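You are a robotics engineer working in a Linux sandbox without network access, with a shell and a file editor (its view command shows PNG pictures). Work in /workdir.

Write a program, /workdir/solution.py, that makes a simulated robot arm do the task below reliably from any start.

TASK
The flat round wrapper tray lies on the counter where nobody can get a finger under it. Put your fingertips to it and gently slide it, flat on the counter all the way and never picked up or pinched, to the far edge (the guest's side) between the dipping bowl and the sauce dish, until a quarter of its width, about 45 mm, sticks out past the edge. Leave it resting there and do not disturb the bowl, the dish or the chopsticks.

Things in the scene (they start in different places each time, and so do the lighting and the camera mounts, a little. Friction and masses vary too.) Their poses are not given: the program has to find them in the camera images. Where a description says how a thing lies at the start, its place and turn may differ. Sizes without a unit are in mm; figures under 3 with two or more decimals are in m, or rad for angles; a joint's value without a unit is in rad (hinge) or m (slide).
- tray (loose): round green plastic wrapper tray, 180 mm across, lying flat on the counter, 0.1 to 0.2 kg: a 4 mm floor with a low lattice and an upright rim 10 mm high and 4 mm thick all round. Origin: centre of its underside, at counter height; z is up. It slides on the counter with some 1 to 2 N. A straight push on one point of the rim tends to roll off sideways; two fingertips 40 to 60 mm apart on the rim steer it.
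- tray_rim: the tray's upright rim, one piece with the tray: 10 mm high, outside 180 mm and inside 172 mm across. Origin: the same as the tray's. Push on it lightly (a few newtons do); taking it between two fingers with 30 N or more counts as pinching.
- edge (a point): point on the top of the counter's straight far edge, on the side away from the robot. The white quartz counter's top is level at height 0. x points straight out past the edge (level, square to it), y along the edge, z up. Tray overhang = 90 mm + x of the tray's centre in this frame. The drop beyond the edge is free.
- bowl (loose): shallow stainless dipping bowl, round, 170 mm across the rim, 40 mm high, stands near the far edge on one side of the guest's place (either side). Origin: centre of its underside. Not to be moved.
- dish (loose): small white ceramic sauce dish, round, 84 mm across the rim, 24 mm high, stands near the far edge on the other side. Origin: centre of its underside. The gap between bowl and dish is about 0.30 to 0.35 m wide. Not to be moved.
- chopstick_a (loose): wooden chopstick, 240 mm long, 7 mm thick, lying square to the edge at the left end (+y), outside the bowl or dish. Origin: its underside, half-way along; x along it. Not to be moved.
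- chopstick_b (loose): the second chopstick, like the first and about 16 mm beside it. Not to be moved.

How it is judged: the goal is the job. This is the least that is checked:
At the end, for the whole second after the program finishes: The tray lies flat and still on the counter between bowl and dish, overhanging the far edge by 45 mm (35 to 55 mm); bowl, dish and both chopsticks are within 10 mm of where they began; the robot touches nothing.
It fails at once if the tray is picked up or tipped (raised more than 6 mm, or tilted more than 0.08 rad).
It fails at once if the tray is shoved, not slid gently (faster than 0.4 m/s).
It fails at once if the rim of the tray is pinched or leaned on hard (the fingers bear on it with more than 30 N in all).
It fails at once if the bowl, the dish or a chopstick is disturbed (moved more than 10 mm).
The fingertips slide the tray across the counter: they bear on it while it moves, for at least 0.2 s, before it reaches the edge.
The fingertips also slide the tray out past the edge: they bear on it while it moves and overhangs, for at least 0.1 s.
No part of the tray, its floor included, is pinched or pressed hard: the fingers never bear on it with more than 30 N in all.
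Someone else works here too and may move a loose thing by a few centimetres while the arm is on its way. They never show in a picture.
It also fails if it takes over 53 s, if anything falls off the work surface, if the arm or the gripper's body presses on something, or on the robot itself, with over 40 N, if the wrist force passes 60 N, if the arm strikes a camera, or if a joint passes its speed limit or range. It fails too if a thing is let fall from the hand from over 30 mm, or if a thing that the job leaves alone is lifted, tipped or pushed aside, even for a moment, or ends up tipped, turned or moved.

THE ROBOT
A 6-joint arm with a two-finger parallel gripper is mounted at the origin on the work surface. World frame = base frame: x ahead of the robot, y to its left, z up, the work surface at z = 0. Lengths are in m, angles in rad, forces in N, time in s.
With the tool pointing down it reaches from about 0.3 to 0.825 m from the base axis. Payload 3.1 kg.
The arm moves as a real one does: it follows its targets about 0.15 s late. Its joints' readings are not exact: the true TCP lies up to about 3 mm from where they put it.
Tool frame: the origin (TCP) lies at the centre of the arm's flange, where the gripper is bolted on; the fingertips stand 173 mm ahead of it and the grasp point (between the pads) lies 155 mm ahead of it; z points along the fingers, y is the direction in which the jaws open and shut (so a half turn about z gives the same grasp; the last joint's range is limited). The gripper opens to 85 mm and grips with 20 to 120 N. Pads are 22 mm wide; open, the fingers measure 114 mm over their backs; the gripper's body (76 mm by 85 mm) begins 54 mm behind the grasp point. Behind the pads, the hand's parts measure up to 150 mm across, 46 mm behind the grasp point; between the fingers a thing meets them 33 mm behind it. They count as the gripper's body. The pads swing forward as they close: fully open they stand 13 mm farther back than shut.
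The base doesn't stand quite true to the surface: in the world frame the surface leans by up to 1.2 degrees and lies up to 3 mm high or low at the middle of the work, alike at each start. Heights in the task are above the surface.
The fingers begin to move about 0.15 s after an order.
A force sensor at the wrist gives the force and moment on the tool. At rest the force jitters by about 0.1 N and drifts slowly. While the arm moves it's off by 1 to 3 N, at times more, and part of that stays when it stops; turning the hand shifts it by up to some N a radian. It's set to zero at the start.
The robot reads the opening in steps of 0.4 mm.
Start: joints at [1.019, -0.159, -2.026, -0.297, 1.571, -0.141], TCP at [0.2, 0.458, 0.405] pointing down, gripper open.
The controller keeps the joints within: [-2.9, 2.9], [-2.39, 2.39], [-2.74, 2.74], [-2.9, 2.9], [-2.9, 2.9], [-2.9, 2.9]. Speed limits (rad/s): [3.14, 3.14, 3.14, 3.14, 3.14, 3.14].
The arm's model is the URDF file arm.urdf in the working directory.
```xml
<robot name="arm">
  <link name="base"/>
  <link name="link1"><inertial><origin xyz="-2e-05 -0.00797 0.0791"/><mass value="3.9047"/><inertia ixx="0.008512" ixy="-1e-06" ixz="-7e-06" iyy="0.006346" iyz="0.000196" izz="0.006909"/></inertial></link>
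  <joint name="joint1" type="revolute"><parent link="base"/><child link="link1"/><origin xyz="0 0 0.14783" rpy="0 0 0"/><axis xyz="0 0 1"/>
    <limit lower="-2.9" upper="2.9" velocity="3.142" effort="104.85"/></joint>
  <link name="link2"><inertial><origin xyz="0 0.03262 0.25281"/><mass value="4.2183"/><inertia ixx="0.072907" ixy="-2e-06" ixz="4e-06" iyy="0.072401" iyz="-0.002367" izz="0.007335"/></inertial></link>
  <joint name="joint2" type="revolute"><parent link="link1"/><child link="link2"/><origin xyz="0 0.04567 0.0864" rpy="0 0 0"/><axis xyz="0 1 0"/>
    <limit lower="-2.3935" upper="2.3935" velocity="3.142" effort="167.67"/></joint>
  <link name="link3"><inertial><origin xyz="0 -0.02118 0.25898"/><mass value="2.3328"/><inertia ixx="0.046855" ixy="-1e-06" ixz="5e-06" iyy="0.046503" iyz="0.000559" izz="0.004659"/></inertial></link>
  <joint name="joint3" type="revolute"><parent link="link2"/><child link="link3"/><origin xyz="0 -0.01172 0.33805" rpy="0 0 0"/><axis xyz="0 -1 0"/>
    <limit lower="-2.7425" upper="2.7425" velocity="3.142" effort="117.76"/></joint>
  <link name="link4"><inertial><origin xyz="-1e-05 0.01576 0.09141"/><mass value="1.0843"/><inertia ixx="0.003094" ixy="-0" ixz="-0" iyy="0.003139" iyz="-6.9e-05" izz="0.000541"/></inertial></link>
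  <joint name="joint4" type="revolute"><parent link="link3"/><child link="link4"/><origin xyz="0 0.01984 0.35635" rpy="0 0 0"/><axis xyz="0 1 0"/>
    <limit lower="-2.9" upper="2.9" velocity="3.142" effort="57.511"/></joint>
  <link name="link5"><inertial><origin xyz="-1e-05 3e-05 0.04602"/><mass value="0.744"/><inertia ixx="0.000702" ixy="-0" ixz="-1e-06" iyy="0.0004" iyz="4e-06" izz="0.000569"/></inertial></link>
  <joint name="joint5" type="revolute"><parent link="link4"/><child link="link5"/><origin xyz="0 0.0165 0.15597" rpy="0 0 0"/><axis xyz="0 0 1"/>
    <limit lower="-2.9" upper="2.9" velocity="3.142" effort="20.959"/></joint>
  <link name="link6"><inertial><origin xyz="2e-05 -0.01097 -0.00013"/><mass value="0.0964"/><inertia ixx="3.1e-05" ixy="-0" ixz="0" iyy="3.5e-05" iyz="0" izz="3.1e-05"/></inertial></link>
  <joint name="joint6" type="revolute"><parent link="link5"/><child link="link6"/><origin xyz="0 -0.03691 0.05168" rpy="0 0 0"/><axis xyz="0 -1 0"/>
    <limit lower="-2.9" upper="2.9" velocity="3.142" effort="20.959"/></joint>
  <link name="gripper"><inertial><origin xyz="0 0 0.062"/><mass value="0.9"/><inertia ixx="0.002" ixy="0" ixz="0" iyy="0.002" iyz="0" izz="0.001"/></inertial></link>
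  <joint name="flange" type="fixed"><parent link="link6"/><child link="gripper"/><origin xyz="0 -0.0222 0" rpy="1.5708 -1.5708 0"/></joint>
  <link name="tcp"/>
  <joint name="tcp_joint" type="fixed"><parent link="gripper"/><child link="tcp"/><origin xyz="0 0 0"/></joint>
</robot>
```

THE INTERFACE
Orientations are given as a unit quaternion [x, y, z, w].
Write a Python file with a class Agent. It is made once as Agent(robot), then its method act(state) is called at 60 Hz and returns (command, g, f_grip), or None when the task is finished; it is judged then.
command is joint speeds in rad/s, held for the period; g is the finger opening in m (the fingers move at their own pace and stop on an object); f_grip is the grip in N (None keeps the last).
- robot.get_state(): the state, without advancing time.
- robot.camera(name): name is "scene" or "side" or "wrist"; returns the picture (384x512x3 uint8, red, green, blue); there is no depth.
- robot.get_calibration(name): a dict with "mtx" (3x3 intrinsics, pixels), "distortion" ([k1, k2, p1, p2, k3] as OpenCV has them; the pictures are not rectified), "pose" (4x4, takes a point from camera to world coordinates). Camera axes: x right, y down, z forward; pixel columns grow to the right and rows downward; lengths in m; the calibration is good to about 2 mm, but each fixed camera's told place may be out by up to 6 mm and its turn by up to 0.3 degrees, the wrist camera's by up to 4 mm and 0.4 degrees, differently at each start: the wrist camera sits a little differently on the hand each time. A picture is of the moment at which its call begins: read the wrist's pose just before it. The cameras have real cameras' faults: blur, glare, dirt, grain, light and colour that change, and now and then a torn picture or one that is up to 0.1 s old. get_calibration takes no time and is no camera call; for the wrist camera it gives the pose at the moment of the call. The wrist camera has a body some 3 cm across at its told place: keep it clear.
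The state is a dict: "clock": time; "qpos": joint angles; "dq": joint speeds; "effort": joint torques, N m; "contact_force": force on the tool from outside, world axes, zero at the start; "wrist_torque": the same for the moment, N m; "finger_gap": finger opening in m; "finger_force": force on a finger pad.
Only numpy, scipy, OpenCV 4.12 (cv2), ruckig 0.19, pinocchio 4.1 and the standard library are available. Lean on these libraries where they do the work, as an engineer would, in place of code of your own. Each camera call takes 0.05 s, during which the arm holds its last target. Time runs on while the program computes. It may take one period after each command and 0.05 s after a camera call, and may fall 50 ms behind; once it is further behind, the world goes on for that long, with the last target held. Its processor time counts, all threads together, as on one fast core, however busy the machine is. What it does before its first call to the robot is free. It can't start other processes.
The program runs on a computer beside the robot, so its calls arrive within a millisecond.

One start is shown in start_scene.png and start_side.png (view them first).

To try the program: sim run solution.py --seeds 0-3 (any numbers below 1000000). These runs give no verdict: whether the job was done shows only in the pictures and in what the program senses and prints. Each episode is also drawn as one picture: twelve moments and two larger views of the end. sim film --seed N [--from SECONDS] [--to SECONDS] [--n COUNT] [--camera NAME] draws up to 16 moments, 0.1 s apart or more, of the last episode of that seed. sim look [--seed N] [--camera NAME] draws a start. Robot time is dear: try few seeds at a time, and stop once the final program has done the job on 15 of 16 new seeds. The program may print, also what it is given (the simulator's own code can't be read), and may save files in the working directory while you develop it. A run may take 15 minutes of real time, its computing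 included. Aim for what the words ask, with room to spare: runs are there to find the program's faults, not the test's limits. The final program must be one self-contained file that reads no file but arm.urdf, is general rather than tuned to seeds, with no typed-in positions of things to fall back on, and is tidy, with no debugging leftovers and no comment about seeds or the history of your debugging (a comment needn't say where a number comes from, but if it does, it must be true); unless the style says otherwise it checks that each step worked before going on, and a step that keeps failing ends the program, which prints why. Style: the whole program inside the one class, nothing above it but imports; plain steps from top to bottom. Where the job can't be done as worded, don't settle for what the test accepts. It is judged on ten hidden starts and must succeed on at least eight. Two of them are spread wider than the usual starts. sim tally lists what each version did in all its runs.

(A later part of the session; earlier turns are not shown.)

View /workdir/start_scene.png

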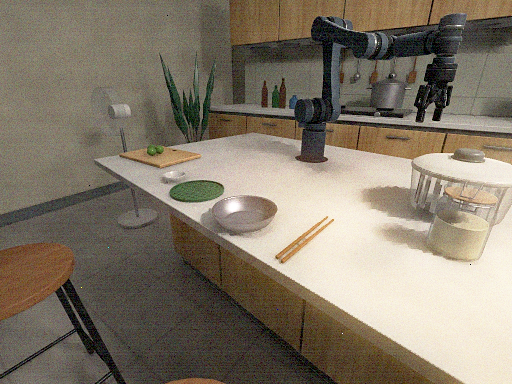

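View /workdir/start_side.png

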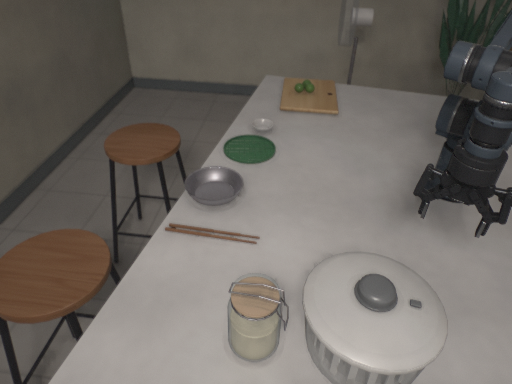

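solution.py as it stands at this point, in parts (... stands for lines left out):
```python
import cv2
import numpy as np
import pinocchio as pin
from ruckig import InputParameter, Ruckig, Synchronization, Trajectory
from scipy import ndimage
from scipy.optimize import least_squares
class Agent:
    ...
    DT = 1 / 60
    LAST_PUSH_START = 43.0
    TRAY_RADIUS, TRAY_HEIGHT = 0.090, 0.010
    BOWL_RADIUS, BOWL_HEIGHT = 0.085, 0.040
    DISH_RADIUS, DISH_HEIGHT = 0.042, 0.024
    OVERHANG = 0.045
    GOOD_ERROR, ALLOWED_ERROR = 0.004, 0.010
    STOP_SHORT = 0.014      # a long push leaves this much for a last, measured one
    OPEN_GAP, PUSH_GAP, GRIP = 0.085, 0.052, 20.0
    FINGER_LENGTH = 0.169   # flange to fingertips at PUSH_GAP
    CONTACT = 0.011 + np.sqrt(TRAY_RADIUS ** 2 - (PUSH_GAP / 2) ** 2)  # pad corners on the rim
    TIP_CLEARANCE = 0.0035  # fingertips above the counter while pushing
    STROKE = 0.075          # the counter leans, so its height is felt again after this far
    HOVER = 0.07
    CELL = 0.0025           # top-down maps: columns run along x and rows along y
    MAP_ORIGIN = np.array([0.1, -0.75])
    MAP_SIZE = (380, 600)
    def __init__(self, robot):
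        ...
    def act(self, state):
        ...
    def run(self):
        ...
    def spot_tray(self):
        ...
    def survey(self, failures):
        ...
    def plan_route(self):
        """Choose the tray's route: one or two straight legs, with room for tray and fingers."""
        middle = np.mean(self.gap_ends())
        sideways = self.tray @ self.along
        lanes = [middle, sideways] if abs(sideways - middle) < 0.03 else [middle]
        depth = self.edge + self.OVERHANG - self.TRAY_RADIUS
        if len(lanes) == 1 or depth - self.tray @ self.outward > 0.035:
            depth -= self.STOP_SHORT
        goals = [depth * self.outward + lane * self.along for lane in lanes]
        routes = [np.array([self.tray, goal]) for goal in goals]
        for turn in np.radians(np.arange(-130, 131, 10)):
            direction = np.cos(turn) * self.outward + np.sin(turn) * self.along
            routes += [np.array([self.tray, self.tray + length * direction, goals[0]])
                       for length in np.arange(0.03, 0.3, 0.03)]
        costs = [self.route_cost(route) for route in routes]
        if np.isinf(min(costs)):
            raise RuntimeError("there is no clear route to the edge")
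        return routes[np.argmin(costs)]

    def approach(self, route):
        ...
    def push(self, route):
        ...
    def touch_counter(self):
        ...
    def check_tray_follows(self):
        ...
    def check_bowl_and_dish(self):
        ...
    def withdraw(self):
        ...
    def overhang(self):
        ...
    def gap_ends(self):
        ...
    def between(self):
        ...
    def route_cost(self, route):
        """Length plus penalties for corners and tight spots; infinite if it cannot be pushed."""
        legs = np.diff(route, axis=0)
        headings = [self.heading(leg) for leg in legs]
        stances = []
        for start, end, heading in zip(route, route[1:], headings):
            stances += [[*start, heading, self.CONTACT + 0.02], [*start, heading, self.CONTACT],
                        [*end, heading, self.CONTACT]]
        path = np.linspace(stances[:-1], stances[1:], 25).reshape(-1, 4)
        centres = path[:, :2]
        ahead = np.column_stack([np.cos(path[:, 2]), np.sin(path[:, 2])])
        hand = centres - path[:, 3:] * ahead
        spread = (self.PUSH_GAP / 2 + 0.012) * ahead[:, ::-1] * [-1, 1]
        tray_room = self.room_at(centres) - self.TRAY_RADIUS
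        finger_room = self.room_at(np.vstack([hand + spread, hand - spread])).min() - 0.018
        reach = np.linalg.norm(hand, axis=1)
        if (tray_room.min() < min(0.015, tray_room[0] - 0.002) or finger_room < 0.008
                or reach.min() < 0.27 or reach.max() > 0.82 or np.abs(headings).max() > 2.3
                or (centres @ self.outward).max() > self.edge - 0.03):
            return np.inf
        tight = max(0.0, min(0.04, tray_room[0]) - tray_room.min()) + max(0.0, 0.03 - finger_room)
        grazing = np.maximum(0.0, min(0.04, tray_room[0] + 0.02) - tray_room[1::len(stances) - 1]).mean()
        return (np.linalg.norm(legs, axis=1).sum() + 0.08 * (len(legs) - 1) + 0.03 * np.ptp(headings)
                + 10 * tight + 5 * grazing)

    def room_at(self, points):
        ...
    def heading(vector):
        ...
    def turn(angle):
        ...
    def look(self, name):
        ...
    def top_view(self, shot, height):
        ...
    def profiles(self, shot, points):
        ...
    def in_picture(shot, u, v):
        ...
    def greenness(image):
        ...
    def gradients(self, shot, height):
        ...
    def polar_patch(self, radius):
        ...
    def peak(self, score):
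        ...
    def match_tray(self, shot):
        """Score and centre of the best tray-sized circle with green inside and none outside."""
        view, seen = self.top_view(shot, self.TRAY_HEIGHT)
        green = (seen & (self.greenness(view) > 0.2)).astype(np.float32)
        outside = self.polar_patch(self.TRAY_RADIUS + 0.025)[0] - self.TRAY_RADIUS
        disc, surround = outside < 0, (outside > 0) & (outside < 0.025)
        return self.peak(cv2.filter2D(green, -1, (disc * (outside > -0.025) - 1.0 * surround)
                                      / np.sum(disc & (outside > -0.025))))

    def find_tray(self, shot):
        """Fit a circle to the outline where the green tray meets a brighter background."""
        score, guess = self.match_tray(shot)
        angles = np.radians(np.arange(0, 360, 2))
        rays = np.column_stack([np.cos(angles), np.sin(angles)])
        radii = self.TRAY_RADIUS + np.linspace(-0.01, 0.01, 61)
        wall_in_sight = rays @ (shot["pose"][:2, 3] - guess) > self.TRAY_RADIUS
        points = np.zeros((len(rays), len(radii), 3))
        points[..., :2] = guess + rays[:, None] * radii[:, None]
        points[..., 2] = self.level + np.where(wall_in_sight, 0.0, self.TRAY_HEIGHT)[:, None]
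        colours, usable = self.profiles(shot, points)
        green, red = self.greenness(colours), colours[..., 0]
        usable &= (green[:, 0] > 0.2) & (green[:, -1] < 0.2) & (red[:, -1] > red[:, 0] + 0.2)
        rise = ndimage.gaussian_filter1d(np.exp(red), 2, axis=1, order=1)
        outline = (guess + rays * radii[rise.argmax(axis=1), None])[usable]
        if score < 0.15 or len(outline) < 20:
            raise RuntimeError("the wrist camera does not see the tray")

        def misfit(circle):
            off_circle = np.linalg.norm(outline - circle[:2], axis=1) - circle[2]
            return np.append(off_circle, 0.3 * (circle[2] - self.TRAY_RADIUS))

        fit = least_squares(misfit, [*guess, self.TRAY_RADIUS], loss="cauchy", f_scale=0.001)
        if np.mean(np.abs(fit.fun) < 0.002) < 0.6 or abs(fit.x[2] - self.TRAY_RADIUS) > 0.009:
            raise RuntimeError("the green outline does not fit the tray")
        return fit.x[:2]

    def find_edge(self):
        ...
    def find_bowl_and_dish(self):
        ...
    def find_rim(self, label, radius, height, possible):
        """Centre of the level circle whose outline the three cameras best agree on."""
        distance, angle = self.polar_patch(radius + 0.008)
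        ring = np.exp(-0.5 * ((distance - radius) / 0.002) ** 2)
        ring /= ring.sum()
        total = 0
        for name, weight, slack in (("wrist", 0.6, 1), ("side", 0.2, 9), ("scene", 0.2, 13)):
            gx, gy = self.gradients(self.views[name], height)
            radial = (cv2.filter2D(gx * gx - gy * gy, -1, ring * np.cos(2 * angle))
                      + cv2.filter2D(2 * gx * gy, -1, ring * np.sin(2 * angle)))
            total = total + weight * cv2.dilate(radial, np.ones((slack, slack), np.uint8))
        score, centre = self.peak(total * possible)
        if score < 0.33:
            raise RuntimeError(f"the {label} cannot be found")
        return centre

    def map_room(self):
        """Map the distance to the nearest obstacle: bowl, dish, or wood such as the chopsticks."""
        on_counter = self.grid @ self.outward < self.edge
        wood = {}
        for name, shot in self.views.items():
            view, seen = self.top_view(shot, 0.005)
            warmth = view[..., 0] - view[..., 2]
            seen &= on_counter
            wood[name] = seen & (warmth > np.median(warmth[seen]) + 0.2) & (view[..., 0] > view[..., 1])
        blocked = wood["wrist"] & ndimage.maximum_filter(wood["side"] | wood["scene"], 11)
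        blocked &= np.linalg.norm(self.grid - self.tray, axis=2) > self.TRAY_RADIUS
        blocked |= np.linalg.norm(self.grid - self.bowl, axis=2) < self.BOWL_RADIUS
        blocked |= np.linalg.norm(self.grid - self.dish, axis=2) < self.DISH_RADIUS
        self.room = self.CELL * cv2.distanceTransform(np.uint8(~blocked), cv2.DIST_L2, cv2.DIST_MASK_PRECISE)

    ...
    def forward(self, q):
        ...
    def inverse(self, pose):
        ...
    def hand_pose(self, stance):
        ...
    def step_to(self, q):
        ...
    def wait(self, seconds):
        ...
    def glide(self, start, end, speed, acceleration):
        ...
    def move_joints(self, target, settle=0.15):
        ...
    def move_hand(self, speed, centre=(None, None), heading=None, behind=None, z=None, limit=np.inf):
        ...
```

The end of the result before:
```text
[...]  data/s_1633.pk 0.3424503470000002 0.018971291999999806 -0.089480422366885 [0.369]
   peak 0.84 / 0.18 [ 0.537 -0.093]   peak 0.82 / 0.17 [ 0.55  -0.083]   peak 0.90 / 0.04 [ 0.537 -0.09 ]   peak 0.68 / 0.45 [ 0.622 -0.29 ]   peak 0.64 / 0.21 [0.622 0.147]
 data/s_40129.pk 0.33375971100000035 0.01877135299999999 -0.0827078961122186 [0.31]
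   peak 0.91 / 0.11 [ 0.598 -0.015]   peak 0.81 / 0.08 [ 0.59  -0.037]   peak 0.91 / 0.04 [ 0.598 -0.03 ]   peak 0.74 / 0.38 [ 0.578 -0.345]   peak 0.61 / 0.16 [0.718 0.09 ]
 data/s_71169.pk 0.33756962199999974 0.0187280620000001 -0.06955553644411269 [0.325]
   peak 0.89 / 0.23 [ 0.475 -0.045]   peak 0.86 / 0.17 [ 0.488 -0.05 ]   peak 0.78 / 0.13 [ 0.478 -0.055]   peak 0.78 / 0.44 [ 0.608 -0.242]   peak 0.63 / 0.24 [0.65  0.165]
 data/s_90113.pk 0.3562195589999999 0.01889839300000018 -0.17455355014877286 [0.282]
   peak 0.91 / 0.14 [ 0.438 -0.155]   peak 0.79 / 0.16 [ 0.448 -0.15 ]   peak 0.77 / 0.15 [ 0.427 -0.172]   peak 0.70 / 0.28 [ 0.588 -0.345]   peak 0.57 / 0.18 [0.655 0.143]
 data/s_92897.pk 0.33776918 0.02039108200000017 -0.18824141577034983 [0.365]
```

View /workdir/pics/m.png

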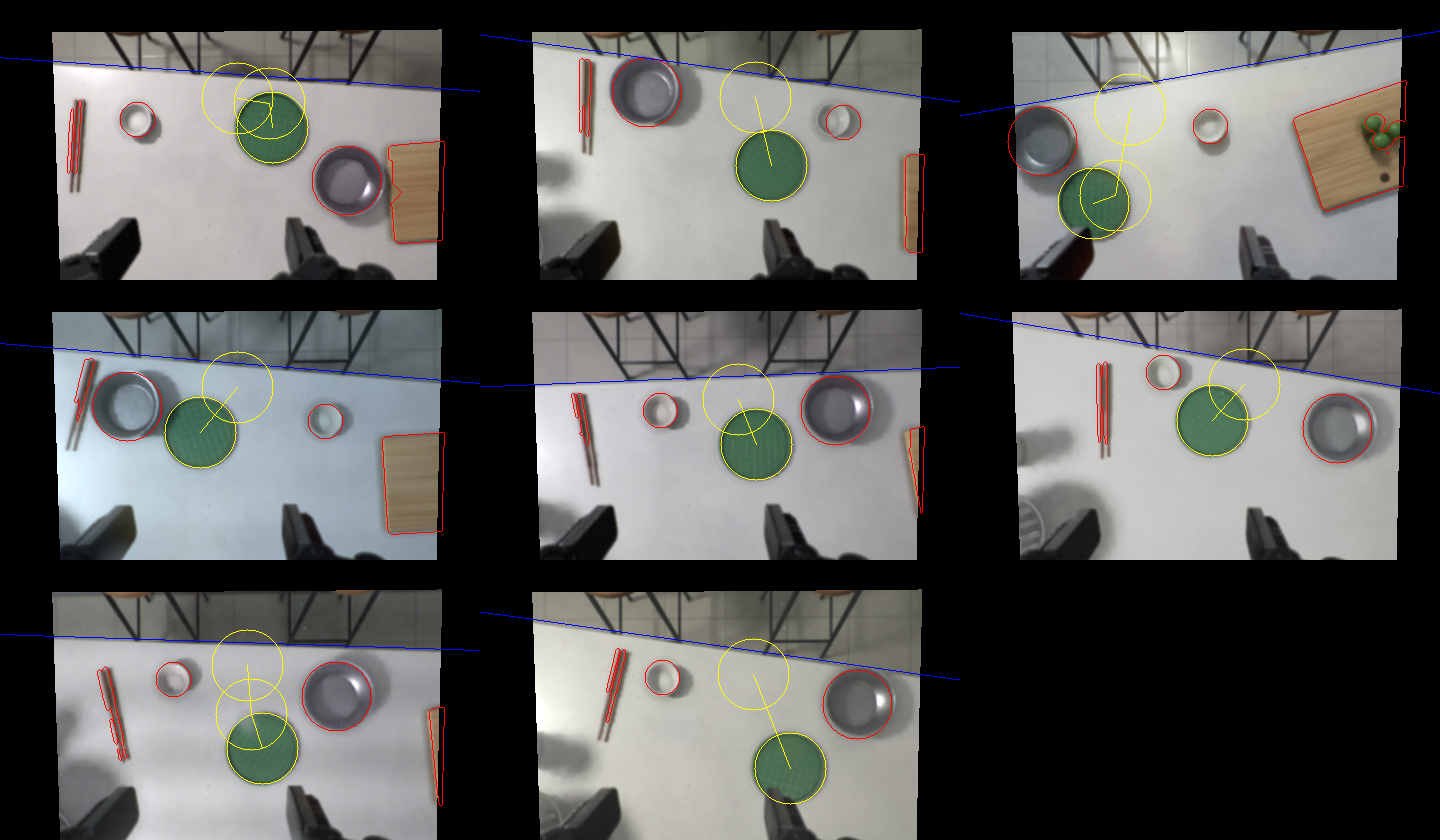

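```bash
cd /workdir; python3 - <<'E'
s=open('solution.py').read()
def rep(a,b):
    global s
    assert s.count(a)==1,a
    s=s.replace(a,b)
rep('''        ring = np.exp(-0.5 * ((distance - radius) / 0.002) ** 2)
''','''        ring = 1.0 * ((distance > radius - 0.010) & (distance < radius + 0.003))
''')
rep('''            wood[name] = seen & (warmth > np.median(warmth[seen]) + 0.2) & (view[..., 0] > view[..., 1])
''','''            brown = (warmth > np.median(warmth[seen]) + 0.2) & (view[..., 0] > view[..., 1])
            thin = cv2.morphologyEx(view[..., 2], cv2.MORPH_BLACKHAT, np.ones((7, 7))) > 0.2
            wood[name] = seen & (brown | thin)
''')
rep("self.tray, axis=2) > self.TRAY_RADIUS\n","self.tray, axis=2) > self.TRAY_RADIUS + 0.01\n")
rep("on_counter = self.grid @ self.outward < self.edge\n","on_counter = self.grid @ self.outward < self.edge - 0.01\n")
a=s.index("        middle = np.mean(self.gap_ends())");b=s.index("        costs = [")
s=s[:a]+'''        middle = np.mean(self.gap_ends())
        straight_out = np.array([self.tray, self.tray + (self.OVERHANG - self.overhang()) * self.outward])
        if self.between() and self.overhang() > 0.005 and np.isfinite(self.route_cost(straight_out)):
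            return straight_out

        depth = self.edge + self.OVERHANG - self.STOP_SHORT - self.TRAY_RADIUS
        goals = [depth * self.outward + (middle + offset) * self.along for offset in np.linspace(-0.04, 0.04, 5)]
        corners = [self.tray + length * self.turn(angle) @ self.outward
                   for angle in np.radians(np.arange(-130, 131, 10)) for length in np.arange(0.03, 0.3, 0.03)]
        routes = [np.array([self.tray, goal]) for goal in goals]
        routes += [np.array([self.tray, corner, goal]) for corner in corners for goal in goals
                   if corner @ self.outward < depth - 0.01]
'''+s[b:]
rep("costs = [self.route_cost(route) for","costs = [self.route_cost(route) + 1.5 * abs(route[-1] @ self.along - middle) for")
rep('''        finger_room = self.room_at(np.vstack([hand + spread, hand - spread])).min() - 0.018
''','''        fingers = np.vstack([hand + spread, hand - spread])
        finger_room = self.room_at(fingers).min() - 0.018
''')
rep("(centres @ self.outward).max() > self.edge - 0.03","(fingers @ self.outward).max() > self.edge - 0.025")
rep("min(0.04, tray_room[0]) - tray_room.min()","min(0.03, tray_room[0]) - tray_room.min()")
rep("np.maximum(0.0, min(0.04, tray_room[0] + 0.02) - tray_room[1::len(stances) - 1]).mean()","np.maximum(0.0, 0.04 - tray_room[1:]) @ np.linalg.norm(np.diff(centres, axis=0), axis=1)")
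rep("5 * grazing","40 * grazing")
open('solution.py','w').write(s)
E
python3 off.py
cat > devtail.py <<'E'

import pickle
np.set_printoptions(precision=4,suppress=True)
Base=Agent
class Agent(Base):
    def __init__(s,r):
        Base.__init__(s,r);s.log=[];s.shots=[];s.id=abs(hash(float(r.get_calibration('scene')['pose'][0,3])))%100000
    def act(s,st):
        o=Base.act(s,st)
        s.log.append([st['clock'],*st['contact_force'],*s.forward(st['qpos']).translation,*(s.stance if s.stance is not None else [np.nan]*5),st['finger_gap'],st['finger_force']])
        if o is None:
            print('id',s.id,'t',st['clock']);pickle.dump((np.array(s.log),s.shots),open(f'data/r_{s.id}.pk','wb'))
        return o
    def look(s,n):
        sh=Base.look(s,n);s.shots.append(dict(sh,image=(np.exp(sh['image'])-9.5).astype('u1'),name=n,t=s.state['clock'],level=s.level,low=s.stance is not None));return sh
    def survey(s,f):
        yield from Base.survey(s,f)
        print('%.1f survey tray'%s.state['clock'],s.tray,'over %.1f'%(1e3*s.overhang()),'edge %.4f %.2f'%(s.edge,np.degrees(s.heading(s.outward))),'bowl',s.bowl,'dish',s.dish,'off-mid %.0f'%(1e3*(s.tray@s.along-np.mean(s.gap_ends()))))
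    def plan_route(s):
        r=Base.plan_route(s);print('  route',[(round(1e3*np.linalg.norm(l)),round(np.degrees(s.heading(l)))) for l in np.diff(r,axis=0)]);return r
    def touch_counter(s):
        i=len(s.log);yield from Base.touch_counter(s);f=np.array(s.log[i:])[:,3]
        print('  %.1f touch %.1f F %.0f'%(s.state['clock'],1e3*s.level,np.ptp(f)),end=';')
    def check_tray_follows(s):
        Base.check_tray_follows(s);print(' sight',np.round(1e3*s.sight_error,1))
E
cat solution.py devtail.py > dev.py; sim run dev.py --seeds 1
```

View /workdir/pics/m.png

```text
   peak 0.92 / 0.27 [ 0.627 -0.068]   peak 0.70 / 0.26 [ 0.622 -0.09 ]   peak 0.92 / 0.04 [ 0.63 -0.08]   peak 0.72 / 0.32 [ 0.498 -0.268]   peak 0.53 / 0.15 [0.647 0.26 ]
 data/s_10145.pk 0.367291598 0.058257057000000056 -0.03714531759990533 [0.41]
   peak 0.88 / 0.30 [ 0.532 -0.117]   peak 0.72 / 0.13 [ 0.522 -0.137]   peak 0.90 / 0.05 [ 0.535 -0.127]   peak 0.75 / 0.38 [0.718 0.182]   peak 0.41 / 0.23 [ 0.642 -0.307]
 data/s_129.pk 0.35500609800000005 0.08589585599999983 -0.1325490648833316 [0.369]
   peak 0.95 / 0.29 [0.445 0.275]   peak 0.70 / 0.22 [0.47 0.27]   peak 0.78 / 0.18 [0.44 0.27]   peak 0.58 / 0.34 [0.598 0.39 ]   peak 0.56 / 0.14 [ 0.632 -0.027]
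 data/s_13089.pk 0.3508048960000001 0.0835236479999999 -0.18450886623709647 [0.29]
   peak 0.83 / 0.27 [0.573 0.113]   peak 0.73 / 0.24 [0.57  0.108]   peak 0.87 / 0.05 [0.568 0.103]   peak 0.78 / 0.36 [0.632 0.28 ]   peak 0.43 / 0.22 [ 0.598 -0.235]
 data/s_1633.pk 0.3497926499999999 0.06733772400000015 -0.089480422366885 [0.389]
   peak 0.84 / 0.18 [ 0.537 -0.093]   peak 0.82 / 0.17 [ 0.55  -0.083]   peak 0.90 / 0.04 [ 0.537 -0.09 ]   peak 0.67 / 0.45 [ 0.625 -0.29 ]   peak 0.55 / 0.21 [0.622 0.147]
 data/s_40129.pk 0.35348471199999976 0.0677464940000001 -0.0827078961122186 [0.31]
   peak 0.91 / 0.11 [ 0.598 -0.015]   peak 0.81 / 0.08 [ 0.59  -0.037]   peak 0.91 / 0.04 [ 0.598 -0.03 ]   peak 0.72 / 0.40 [ 0.578 -0.345]   peak 0.51 / 0.21 [0.718 0.09 ]
 data/s_71169.pk 0.33992460999999974 0.06727782500000012 -0.06955553644411269 [0.325]
   peak 0.89 / 0.23 [ 0.475 -0.045]   peak 0.86 / 0.17 [ 0.488 -0.05 ]   peak 0.78 / 0.13 [ 0.478 -0.055]   peak 0.73 / 0.40 [ 0.605 -0.242]   peak 0.55 / 0.20 [0.65  0.165]
 data/s_90113.pk 0.3698233940000004 0.08640531699999965 -0.17455355014877286 [0.282]
   peak 0.91 / 0.14 [ 0.438 -0.155]   peak 0.79 / 0.16 [ 0.448 -0.15 ]   peak 0.77 / 0.15 [ 0.427 -0.172]   peak 0.67 / 0.29 [ 0.593 -0.342]   peak 0.52 / 0.18 [0.652 0.14 ]
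 data/s_92897.pk 0.35220755000000015 0.0963510430000003 -0.18824141577034983 [0.359]
seed 1: ran (43.93 s, 1.1 s of it while the program computed)
  peaks (forces smoothed over 0.04 s; joint_speed as a share of its limit): {'wrist_N': 8.6, 'joint_speed': 0.41}
  printed:
    2.0 survey tray [0.4388 0.2699] over -185.8 edge 0.7547 9.96 bowl [0.5975 0.395 ] dish [ 0.635 -0.025] off-mid 136
      route [(60, -80), (237, -14)]
      11.2 touch -2.1 F 10;At 13.5 s: the green outline does not fit the tray.
    16.7 survey tray [0.4389 0.27  ] over -186.5 edge 0.7555 9.97 bowl [0.595 0.395] dish [ 0.635  -0.0275] off-mid 137
      route [(60, -80), (238, -14)]
      24.2 touch -2.1 F 9;At 26.6 s: the green outline does not fit the tray.
    At 29.7 s: the green outline does not fit the tray.
    31.4 survey tray [0.4388 0.2692] over -186.7 edge 0.7556 9.99 bowl [0.5975 0.395 ] dish [ 0.635  -0.0275] off-mid 136
      route [(60, -80), (238, -14)]
      38.9 touch -2.0 F 9;At 41.3 s: the green outline does not fit the tray.
    Failed: giving up after the troubles above.
    id 13089 t 42.6333
seed 1 drawn, picture: /workdir/pics/film_10_1.png
1 run
```

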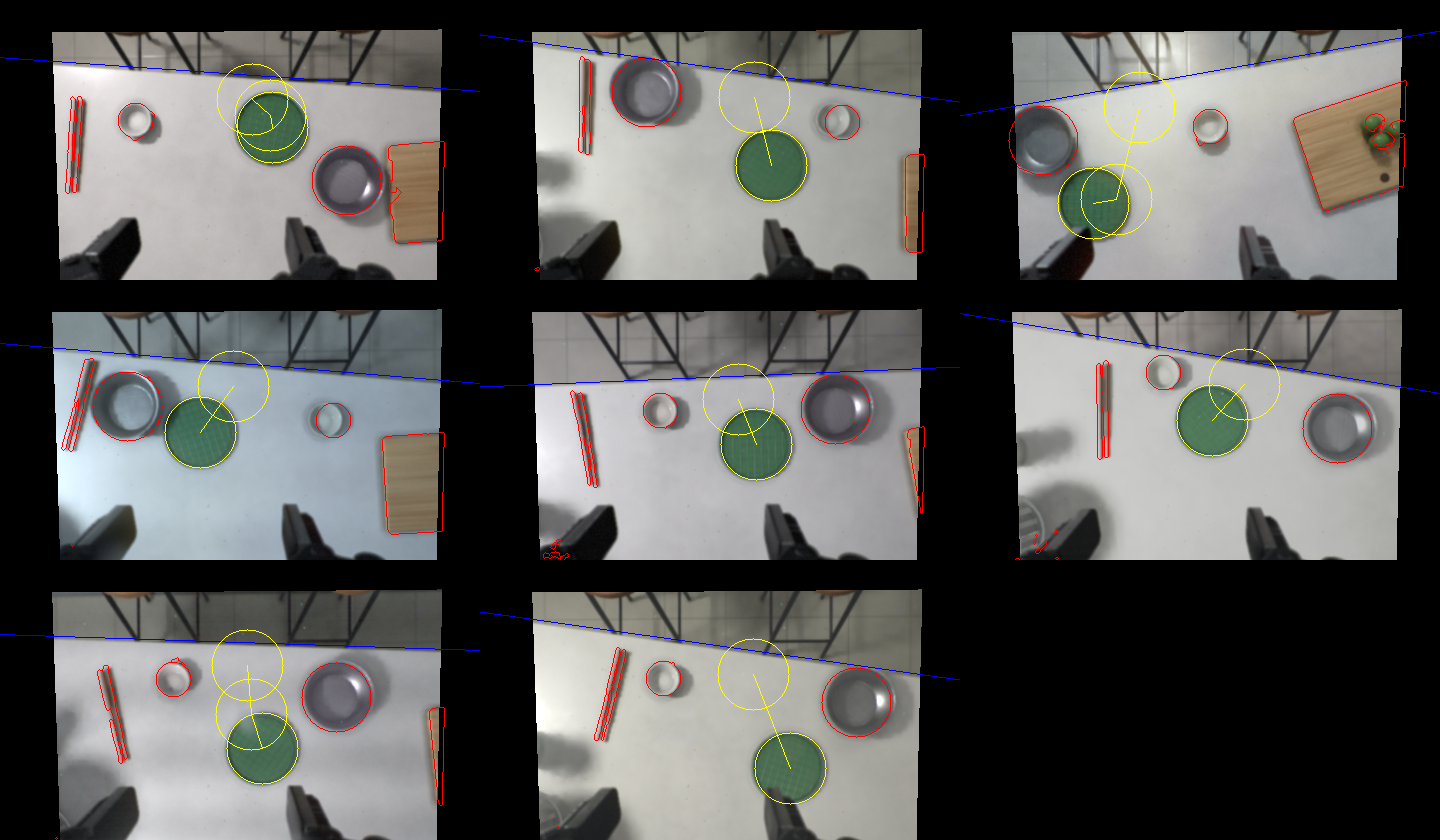

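View /workdir/pics/film_10_1.png

```bash
cd /workdir; python3 -c "
import pickle,numpy as np,cv2
np.set_printoptions(precision=1,suppress=True,linewidth=200,threshold=100000)
L,S=pickle.load(open('data/r_13089.pk','rb'))
L[:,4:13]*=1000
print(L[(L[:,0]>5)&(L[:,0]<14.5)][::6])
print(L[(L[:,0]>10.5)&(L[:,0]<11.3)][:,[0,3,6,11]])
im=[s['image'][...,::-1] for s in S if s['name']=='wrist'][:6]
cv2.imwrite('pics/m.png',np.vstack([np.hstack(im[:3]),np.hstack(im[3:])]))"
```

View /workdir/pics/m.png

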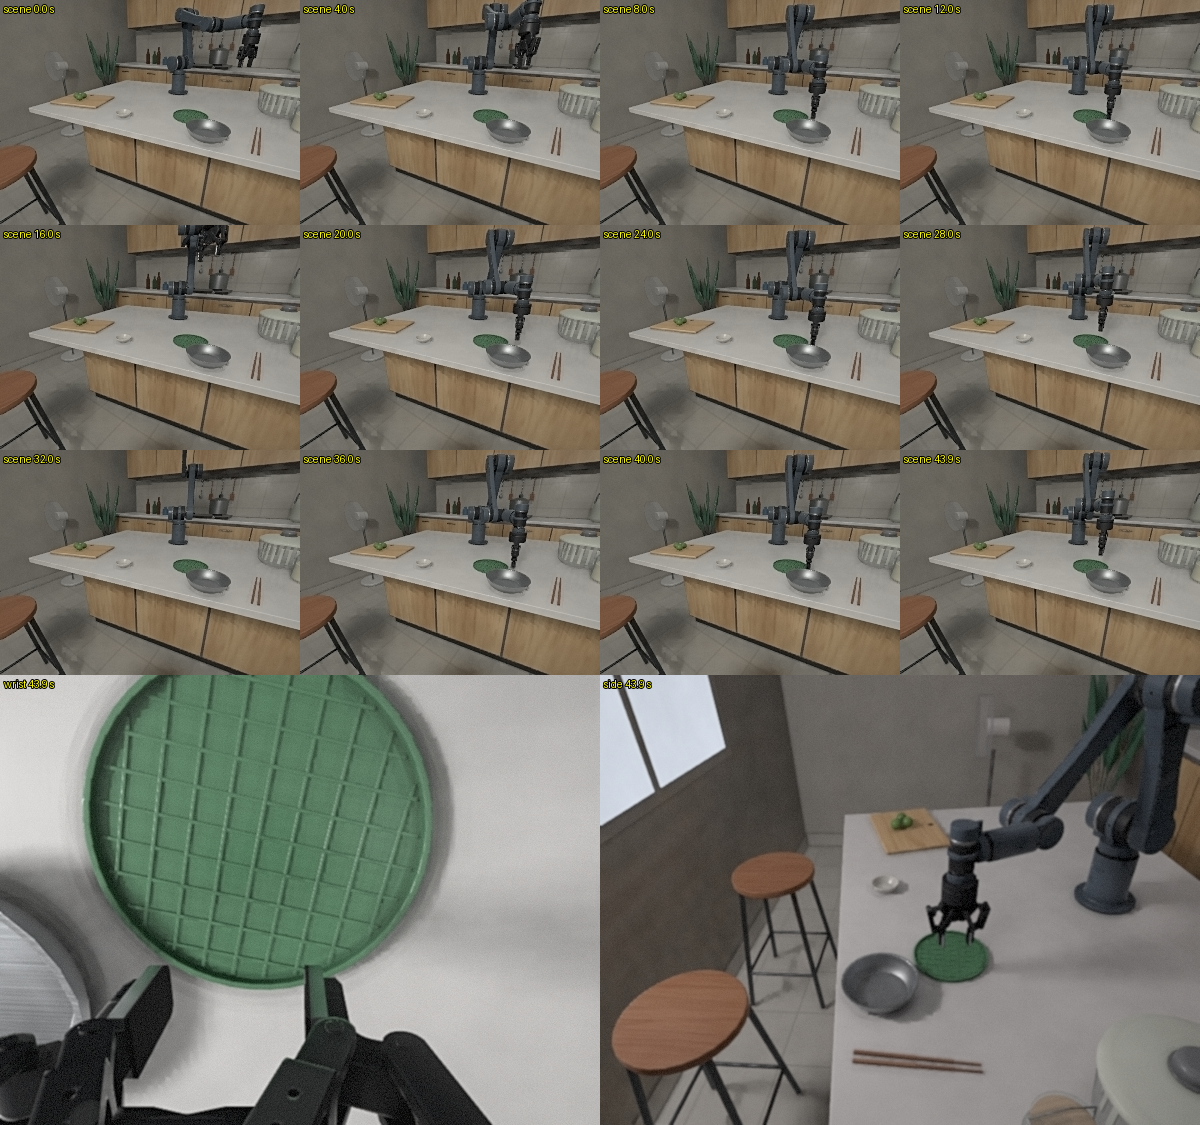

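```text
[[    5.     -6.5     4.      0.4   419.6   388.8   234.2   438.8   269.9 -1397.    117.2    39.5    52.1     0. ]
 [    5.1    -6.4     4.4    -0.7   419.4   388.8   222.9   438.8   269.9 -1397.    117.2    31.5    52.1     0. ]
 [    5.2    -6.2     5.1    -1.2   419.3   388.8   213.1   438.8   269.9 -1397.    117.2    28.2    52.1     0. ]
 [    5.3    -6.6     4.5    -0.7   419.3   388.8   207.4   438.8   269.9 -1397.    117.2    28.     52.1     0. ]
 [    5.4    -6.2     4.5    -0.9   419.3   388.9   205.5   438.8   269.9 -1397.    117.2    28.     52.1     0. ]
 [    6.     -6.5     4.6    -0.5   419.2   389.    204.8   439.1   269.3 -1397.    116.5    28.     52.1     0. ]
 [    6.1    -5.9     4.4     0.1   419.    388.8   204.4   440.4   266.9 -1397.    113.8    28.     52.1     0. ]
 [    6.2    -6.2     4.9    -0.4   418.5   387.2   203.    441.9   264.1 -1397.    110.6    28.     52.1     0. ]
 [    6.3    -6.7     4.9    -0.6   419.6   382.5   200.9   442.5   262.9 -1397.    109.2    28.     52.1     0. ]
 [    6.4    -6.7     4.9    -1.2   422.9   376.8   201.9   442.6   262.8 -1397.    109.2    28.     52.1     0. ]
 [    6.5    -6.2     4.8    -0.8   424.5   374.3   203.    442.6   262.8 -1397.    109.2    27.     52.1     0. ]
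 [    6.6    -6.      4.7    -0.8   424.7   373.8   203.4   442.6   262.8 -1397.    109.2    24.3    52.1     0. ]
 [    6.7    -6.5     4.3    -0.3   424.8   373.8   204.3   442.6   262.8 -1397.    109.2    21.3    52.1     0. ]
 [    6.8    -6.3     4.3    -0.4   425.    374.    203.    442.6   262.8 -1397.    109.2    18.3    52.1     0. ]
 [    6.9    -5.8     5.     -0.7   424.8   373.9   199.1   442.6   262.8 -1397.    109.2    15.4    52.1     0. ]
 [    7.     -6.8     5.     -0.2   424.7   373.9   195.1   442.6   262.8 -1397.    109.2    14.1    52.1     0. ]
 [    7.1    -6.      4.4    -0.8   424.7   373.9   192.3   442.6   262.8 -1397.    109.2    14.     52.1     0. ]
 [    7.2    -6.4     4.8    -0.7   424.7   373.9   191.2   442.6   262.8 -1397.    109.2    14.     52.1     0. ]
 [    7.3    -6.3     4.4    -0.6   424.7   373.9   190.9   442.6   262.8 -1397.    109.2    13.8    52.1     0. ]
 [    7.4    -6.5     4.5    -0.3   424.7   373.9   190.6   442.6   262.8 -1397.    109.2    13.1    52.1     0. ]
 [    7.5    -6.2     4.4    -0.3   424.7   373.9   190.1   442.6   262.8 -1397.    109.2    12.4    52.1     0. ]
 [    7.6    -6.5     4.5    -0.6   424.7   373.9   189.4   442.6   262.8 -1397.    109.2    11.7    52.1     0. ]
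 [    7.7    -6.3     4.2    -0.6   424.7   373.9   188.7   442.6   262.8 -1397.    109.2    11.     52.1     0. ]
 [    7.8    -6.1     4.4    -0.2   424.8   373.9   188.    442.6   262.8 -1397.    109.2    10.3    52.1     0. ]
 [    7.9    -6.3     4.6    -0.5   424.8   374.    187.3   442.6   262.8 -1397.    109.2     9.6    52.1     0. ]
 [    8.     -6.      4.6    -0.4   424.8   374.    186.6   442.6   262.8 -1397.    109.2     8.9    52.1     0. ]
 [    8.1    -6.4     4.9    -0.5   424.8   374.    185.9   442.6   262.8 -1397.    109.2     8.2    52.1     0. ]
 [    8.2    -6.1     4.6    -0.5   424.8   374.    185.2   442.6   262.8 -1397.    109.2     7.5    52.1     0. ]
 [    8.3    -6.4     4.7    -0.6   424.8   374.    184.5   442.6   262.8 -1397.    109.2     6.8    52.1     0. ]
 [    8.4    -6.4     4.6    -0.3   424.8   374.    183.8   442.6   262.8 -1397.    109.2     6.1    52.1     0. ]
 [    8.5    -6.2     4.6    -0.7   424.8   374.    183.1   442.6   262.8 -1397.    109.2     5.4    52.1     0. ]
 [    8.6    -6.4     4.6    -0.6   424.7   373.9   182.3   442.6   262.8 -1397.    109.2     4.7    52.1     0. ]
 [    8.7    -6.4     4.8    -0.6   424.6   373.9   181.4   442.6   262.8 -1397.    109.2     4.     52.1     0. ]
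 [    8.8    -6.1     4.6    -0.5   424.6   373.9   180.7   442.6   262.8 -1397.    109.2     3.3    52.1     0. ]
 [    8.9    -6.4     4.5    -0.4   424.6   373.9   180.    442.6   262.8 -1397.    109.2     2.6    52.1     0. ]
 [    9.     -6.3     4.5    -0.6   424.6   373.9   179.3   442.6   262.8 -1397.    109.2     1.9    52.1     0. ]
 [    9.1    -6.2     4.7    -0.6   424.6   373.9   178.6   442.6   262.8 -1397.    109.2     1.2    52.1     0. ]
 [    9.2    -6.3     4.5    -0.5   424.6   373.9   177.9   442.6   262.8 -1397.    109.2     0.5    52.1     0. ]
 [    9.3    -6.2     4.7    -0.6   424.6   373.9   177.2   442.6   262.8 -1397.    109.2    -0.2    52.1     0. ]
 [    9.4    -6.2     4.5    -0.4   424.6   373.9   176.4   442.6   262.8 -1397.    109.2    -0.9    52.1     0. ]
 [    9.5    -6.3     4.7    -0.6   424.6   373.9   175.7   442.6   262.8 -1397.    109.2    -1.6    52.1     0. ]
 [    9.6    -6.1     4.7    -0.3   424.6   373.9   175.    442.6   262.8 -1397.    109.2    -2.3    52.1     0. ]
 [    9.7    -6.      4.6    -0.5   424.6   373.9   174.3   442.6   262.8 -1397.    109.2    -3.     52.1     0. ]
 [    9.8    -6.2     4.7    -0.2   424.6   373.9   173.6   442.6   262.8 -1397.    109.2    -3.7    52.1     0. ]
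 [    9.9    -6.2     4.6    -0.4   424.6   373.9   172.8   442.6   262.8 -1397.    109.2    -4.4    52.1     0. ]
 [   10.     -6.4     4.6    -0.8   424.5   373.8   172.1   442.6   262.8 -1397.    109.2    -5.1    52.1     0. ]
 [   10.1    -6.      4.7    -0.6   424.5   373.8   171.4   442.6   262.8 -1397.    109.2    -5.8    52.1     0. ]
 [   10.2    -6.2     4.7    -0.2   424.5   373.8   170.6   442.6   262.8 -1397.    109.2    -6.5    52.1     0. ]
 [   10.3    -5.9     4.4    -0.3   424.5   373.8   169.9   442.6   262.8 -1397.    109.2    -7.2    52.1     0. ]
 [   10.4    -6.1     4.5    -0.4   424.5   373.8   169.2   442.6   262.8 -1397.    109.2    -7.9    52.1     0. ]
 [   10.5    -6.1     4.6    -0.5   424.5   373.8   168.4   442.6   262.8 -1397.    109.2    -8.6    52.1     0. ]
 [   10.6    -6.2     4.7    -0.8   424.4   373.8   167.7   442.6   262.8 -1397.    109.2    -9.3    52.1     0. ]
 [   10.7    -6.7     4.4     1.2   424.4   373.8   167.    442.6   262.8 -1397.    109.2   -10.     52.1     1.1]
 [   10.8   -11.4     1.1     8.1   424.4   373.8   166.9   442.6   262.8 -1397.    109.2    -2.     52.1     4.5]
 [   10.9    -6.8     4.6    -0.6   424.4   373.7   168.4   442.6   262.8 -1397.    109.2    -0.5    52.1     0. ]
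 [   11.     -6.1     4.6    -0.2   424.5   373.7   171.5   442.6   262.8 -1397.    109.2     1.1    52.1     0. ]
 [   11.1    -6.6     4.7    -0.2   424.6   373.8   174.5   442.6   262.8 -1397.    109.2     1.4    52.1     0. ]
 [   11.2    -6.1     4.4    -0.6   424.6   373.9   176.3   442.6   262.8 -1397.    109.2     1.4    52.1     0. ]
 [   11.3    -6.1     4.4    -0.7   424.5   373.9   177.1   442.6   262.6 -1397.    108.7     1.4    52.1     0. ]
 [   11.4    -5.9     4.6    -0.6   424.5   374.    177.6   442.8   261.4 -1397.    107.      1.4    52.1     0. ]
 [   11.5    -6.1     4.7    -1.    424.7   374.    178.9   443.    260.1 -1397.    105.      1.4    52.1     0. ]
 [   11.6    -6.2     4.7    -0.3   425.8   371.9   180.    443.3   258.8 -1397.    103.      1.4    52.1     0. ]
 [   11.7    -6.8     4.     -1.1   426.2   367.7   178.6   443.5   257.5 -1397.    101.      1.4    52.1     0. ]
 [   11.8    -6.1     4.7    -0.3   426.8   363.7   178.4   443.7   256.1 -1397.     99.      1.4    52.1     0. ]
 [   11.9    -6.6     4.7    -0.2   427.5   359.9   178.2   443.9   255.1 -1397.     97.4     1.4    52.1     0. ]
 [   12.     -5.8     4.     -0.6   428.1   356.6   178.    443.9   255.  -1397.     97.2     1.4    52.1     0. ]
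 [   12.1    -6.1     4.6    -0.7   428.3   355.    178.    444.1   254.3 -1397.     97.2     1.4    52.1     0. ]
 [   12.2    -6.2     5.     -0.8   428.4   354.2   177.9   444.6   251.4 -1397.     97.2     1.4    52.1     0. ]
 [   12.3    -6.2     5.3    -0.9   428.7   352.2   177.9   445.5   246.2 -1397.     97.2     1.4    52.1     0. ]
 [   12.4    -6.4     4.5    -0.8   429.4   348.2   177.9   446.5   240.2 -1397.     97.2     1.4    52.1     0. ]
 [   12.5    -6.5     5.     -0.2   430.5   342.8   177.8   447.6   234.2 -1397.     97.2     1.4    52.1     0. ]
 [   12.6    -6.      4.8    -0.2   431.6   336.9   177.8   448.6   228.2 -1397.     97.2     1.4    52.1     0. ]
 [   12.7    -6.      4.6     0.2   432.7   330.9   177.8   449.7   222.2 -1397.     97.2     1.4    52.1     0. ]
 [   12.8    -6.8     4.1    -0.    433.8   324.9   177.8   450.7   216.2 -1397.     97.2     1.4    52.1     0. ]
 [   12.9    -5.8     4.6    -0.9   434.9   318.9   177.8   451.8   210.3 -1397.     97.2     1.4    52.1     0. ]
 [   13.     -6.1     4.9    -0.1   435.9   313.    177.7   452.6   205.9 -1397.     97.2     1.4    52.1     0. ]
 [   13.1    -6.2     4.6    -0.5   436.9   307.9   177.7   452.9   203.9 -1397.     97.2     1.4    52.1     0. ]
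 [   13.2    -6.3     4.8    -0.2   437.4   304.7   177.7   452.9   203.7 -1397.     97.2     1.4    52.1     0. ]
 [   13.3    -6.      5.     -0.6   437.6   303.4   177.7   452.9   203.7 -1397.     97.2     1.4    52.1     0. ]
 [   13.4    -6.1     4.8    -0.5   437.7   303.1   177.7   452.9   203.7 -1397.     97.2     1.4    52.1     0. ]
 [   13.5    -6.1     4.7    -0.5   437.7   303.    177.7   452.9   203.7 -1397.     97.2     1.4    52.1     0. ]
 [   13.7    -6.3     4.7    -0.6   437.7   303.    177.6   452.9   203.7 -1397.     97.3     1.4    52.1     0. ]
 [   13.8    -6.2     4.8    -0.6   437.7   303.    177.6   452.9   203.7 -1397.     99.      1.4    52.1     0. ]
 [   13.9    -6.2     4.9    -0.5   437.7   303.    177.6   452.9   203.7 -1397.    102.6     1.4    52.1     0. ]
 [   14.     -5.9     4.     -0.9   436.9   304.1   177.6   452.9   203.7 -1397.    105.9     1.4    52.1     0. ]
 [   14.1    -5.9     4.6    -0.7   436.3   307.5   179.3   452.9   203.7 -1397.    107.1     1.4    52.1     0. ]
 [   14.2    -6.3     4.5    -0.3   436.3   310.5   180.    452.9   203.7 -1397.    107.2     1.6    52.1     0. ]
 [   14.3    -6.4     4.8    -0.7   435.9   311.7   179.2   452.9   203.7 -1397.    107.2     5.8    52.1     0. ]
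 [   14.4    -6.3     4.8    -1.9   435.6   312.1   178.3   452.9   203.7 -1397.    107.2    17.8    52.1     0. ]]
[[ 10.5  -0.5 168.1  -9. ]
 [ 10.5  -0.6 167.9  -9.1]
 [ 10.6  -0.6 167.8  -9.2]
 [ 10.6  -0.8 167.7  -9.3]
 [ 10.6  -0.6 167.6  -9.4]
 [ 10.6  -0.6 167.5  -9.6]
 [ 10.6  -0.7 167.3  -9.7]
 [ 10.6  -0.8 167.2  -9.8]
 [ 10.7  -0.6 167.1  -9.9]
 [ 10.7   1.2 167.  -10. ]
 [ 10.7   2.4 167.  -10.1]
 [ 10.7   3.3 167.  -10.3]
 [ 10.7   5.8 166.9  -2.1]
 [ 10.7   7.1 166.9  -2.1]
 [ 10.8   8.1 166.9  -2. ]
 [ 10.8   8.1 166.9  -2. ]
 [ 10.8   6.4 166.9  -1.8]
 [ 10.8   2.7 167.   -1.7]
 [ 10.8  -1.3 167.1  -1.4]
 [ 10.8  -1.  167.4  -1.2]
 [ 10.8  -0.5 167.9  -0.9]
 [ 10.9  -0.6 168.4  -0.5]
 [ 10.9  -0.7 169.   -0.2]
 [ 10.9  -0.1 169.5   0.1]
 [ 10.9  -0.3 170.    0.4]
 [ 10.9  -0.3 170.5   0.7]
 [ 10.9  -0.3 171.    0.9]
 [ 11.   -0.2 171.5   1.1]
 [ 11.   -0.4 172.    1.3]
 [ 11.   -0.5 172.5   1.4]
 [ 11.   -0.5 173.    1.4]
 [ 11.   -0.2 173.5   1.4]
 [ 11.1  -0.1 174.    1.4]
 [ 11.1  -0.2 174.5   1.4]
 [ 11.1   0.  174.9   1.4]
 [ 11.1  -0.4 175.2   1.4]
 [ 11.1  -0.5 175.6   1.4]
 [ 11.1  -0.7 175.8   1.4]
 [ 11.2  -0.9 176.1   1.4]
 [ 11.2  -0.6 176.3   1.4]
 [ 11.2  -0.5 176.5   1.4]
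 [ 11.2  -0.4 176.6   1.4]
 [ 11.2  -0.5 176.7   1.4]
 [ 11.2  -0.5 176.9   1.4]
 [ 11.2  -0.5 177.    1.4]
 [ 11.3  -0.7 177.1   1.4]
 [ 11.3  -0.6 177.1   1.4]]
```

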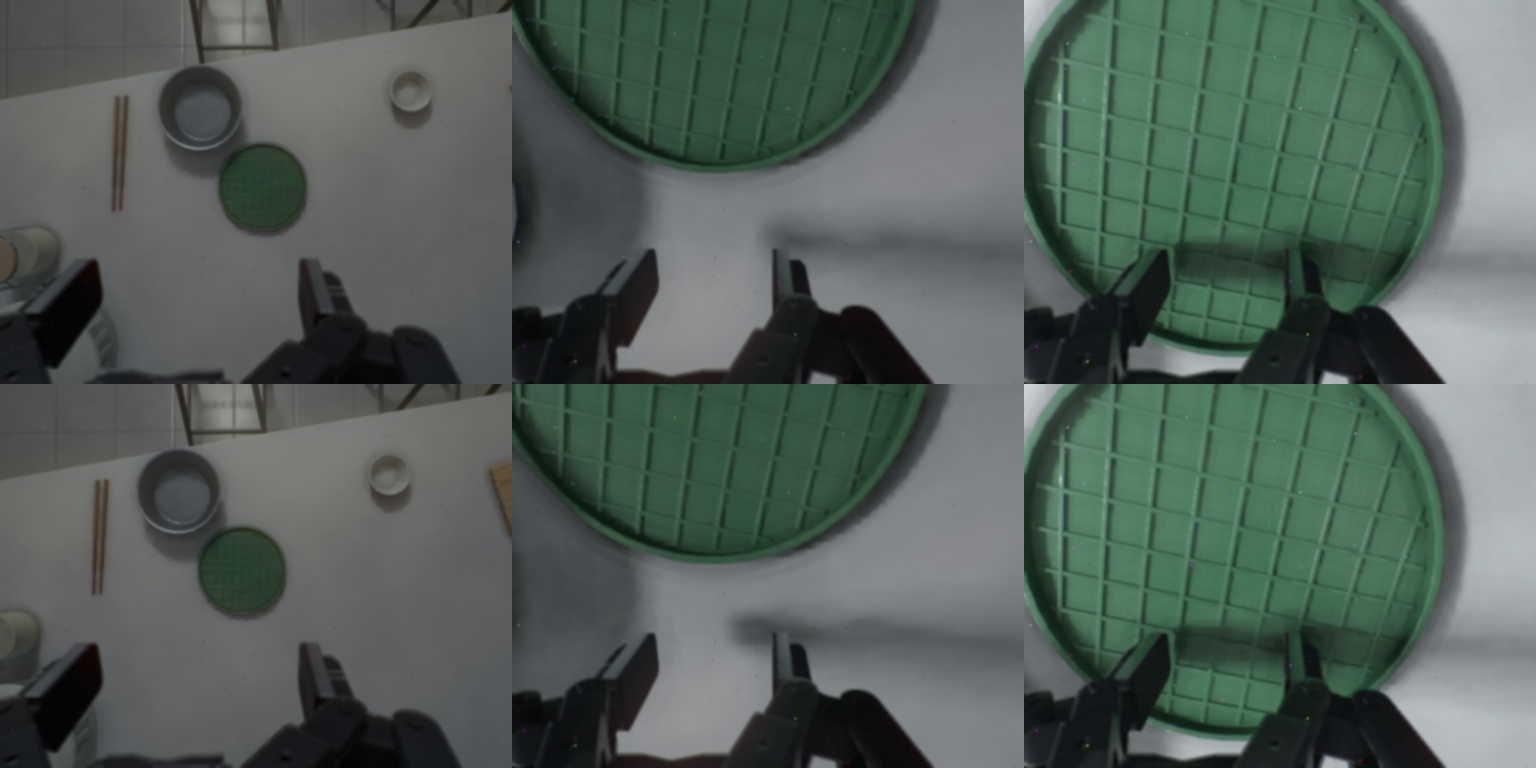

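```bash
cd /workdir; cat > ed.py <<'E'
s=open('solution.py').read()
def rep(a,b):
    global s
    assert s.count(a)==1,a
    s=s.replace(a,b);open('solution.py','w').write(s)
def between(a,b,new):
    global s
    i=s.index(a);j=s.index(b,i);s=s[:i]+new+s[j:];open('solution.py','w').write(s)
E
python3 - <<'E'
from ed import *
between('        green = (seen & (self.greenness','    def find_tray','''        green = seen & (self.greenness(view) > 0.2)
        bare = seen & ~green & (view[..., 1] > np.percentile(view[seen][:, 1], 90) - 0.7)
        outside = self.polar_patch(self.TRAY_RADIUS + 0.025)[0] - self.TRAY_RADIUS
        disc, surround = 1.0 * (outside < 0), 1.0 * ((outside > 0) & (outside < 0.025))
        score = cv2.filter2D(np.float32(green) - bare, -1, disc) - cv2.filter2D(np.float32(green), -1, surround)
        return self.peak(score / disc.sum())

''')
E
cat > off2.py <<'E'
import pickle,numpy as np,cv2,sys,pinocchio as pin
np.set_printoptions(precision=1,suppress=True,linewidth=200)
src=open('solution.py').read().replace('        if np.mean(np.abs(fit.fun) < 0.002)','        print("%.2f"%score,1e3*guess,1e3*fit.x,len(outline),"%.2f"%np.mean(np.abs(fit.fun) < 0.002),end=" | ")\n        if np.mean(np.abs(fit.fun) < 0.002)')
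A=[]
for t in (src,src.replace('np.exp(red), 2','-self.greenness(np.exp(colours)), 2')):
    g={};exec(t,g);A.append(g['Agent'](None))
for id in sys.argv[1:]:
  L,S=pickle.load(open(f'data/r_{id}.pk','rb'))
  for s in S:
    if s['name']!='wrist':continue
    s['image']=np.log(s['image'].astype('f4')+10);print('\n%.1f'%s['t'],s['low'],end=' ')
    for a in A:
        a.level=s['level']
        try:a.find_tray(s)
        except RuntimeError as e:print('X',end=' ')
a.q=np.array([1.019, -0.159, -2.026, -0.297, 1.571, -0.141]);q=a.inverse(a.hand_pose([.4426,.2628,-1.397,.109,.0]))
print('\noffset',1e3*(a.forward(q+[.0046,-.0049,.006,-.0072,-.0012,0]).translation-a.forward(q).translation))
E
python3 off2.py 13089
```

```text

2.0 False 0.82 [442.5 275. ] [438.8 269.6  90.6] 180 0.71 | 0.82 [442.5 275. ] [442.9 270.8  89.6] 180 0.89 | 
5.4 True 0.38 [447.5 267.5] [442.6 262.7  93.8] 72 0.99 | 0.38 [447.5 267.5] [448.8 269.4  88.3] 72 0.99 | 
13.5 True 0.82 [447.5 267.5] [450.1 260.4  94.1] 64 0.48 | X 0.82 [447.5 267.5] [449.2 267.8  89.7] 64 0.98 | 
16.7 False 0.83 [445.  272.5] [438.9 269.7  90.7] 180 0.76 | 0.83 [445.  272.5] [442.8 271.   89.6] 180 0.91 | 
20.3 True 0.37 [447.5 270. ] [443.  262.7  94.4] 69 1.00 | 0.37 [447.5 270. ] [449.4 268.7  89.5] 69 1.00 | 
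26.6 True 0.82 [450.  267.5] [443.9 265.5  91.9] 65 0.61 | 0.82 [450.  267.5] [449.2 267.8  89.7] 65 1.00 | 
29.7 False 0.83 [445. 275.] [439.5 270.4  90.8] 179 0.75 | 0.83 [445. 275.] [443.3 271.3  89.7] 179 0.90 | 
31.4 False 0.84 [445.  272.5] [439.  269.   90.8] 180 0.83 | 0.84 [445.  272.5] [442.3 270.7  89.8] 180 0.90 | 
35.0 True 0.37 [447.5 270. ] [443.  262.7  94.3] 69 1.00 | 0.37 [447.5 270. ] [449.4 268.6  89.6] 69 1.00 | 
41.3 True 0.82 [450.  267.5] [444.  265.4  91.9] 66 0.61 | 0.82 [450.  267.5] [449.2 267.8  89.6] 66 0.99 | 
offset [0.7 3.5 6.6]
```

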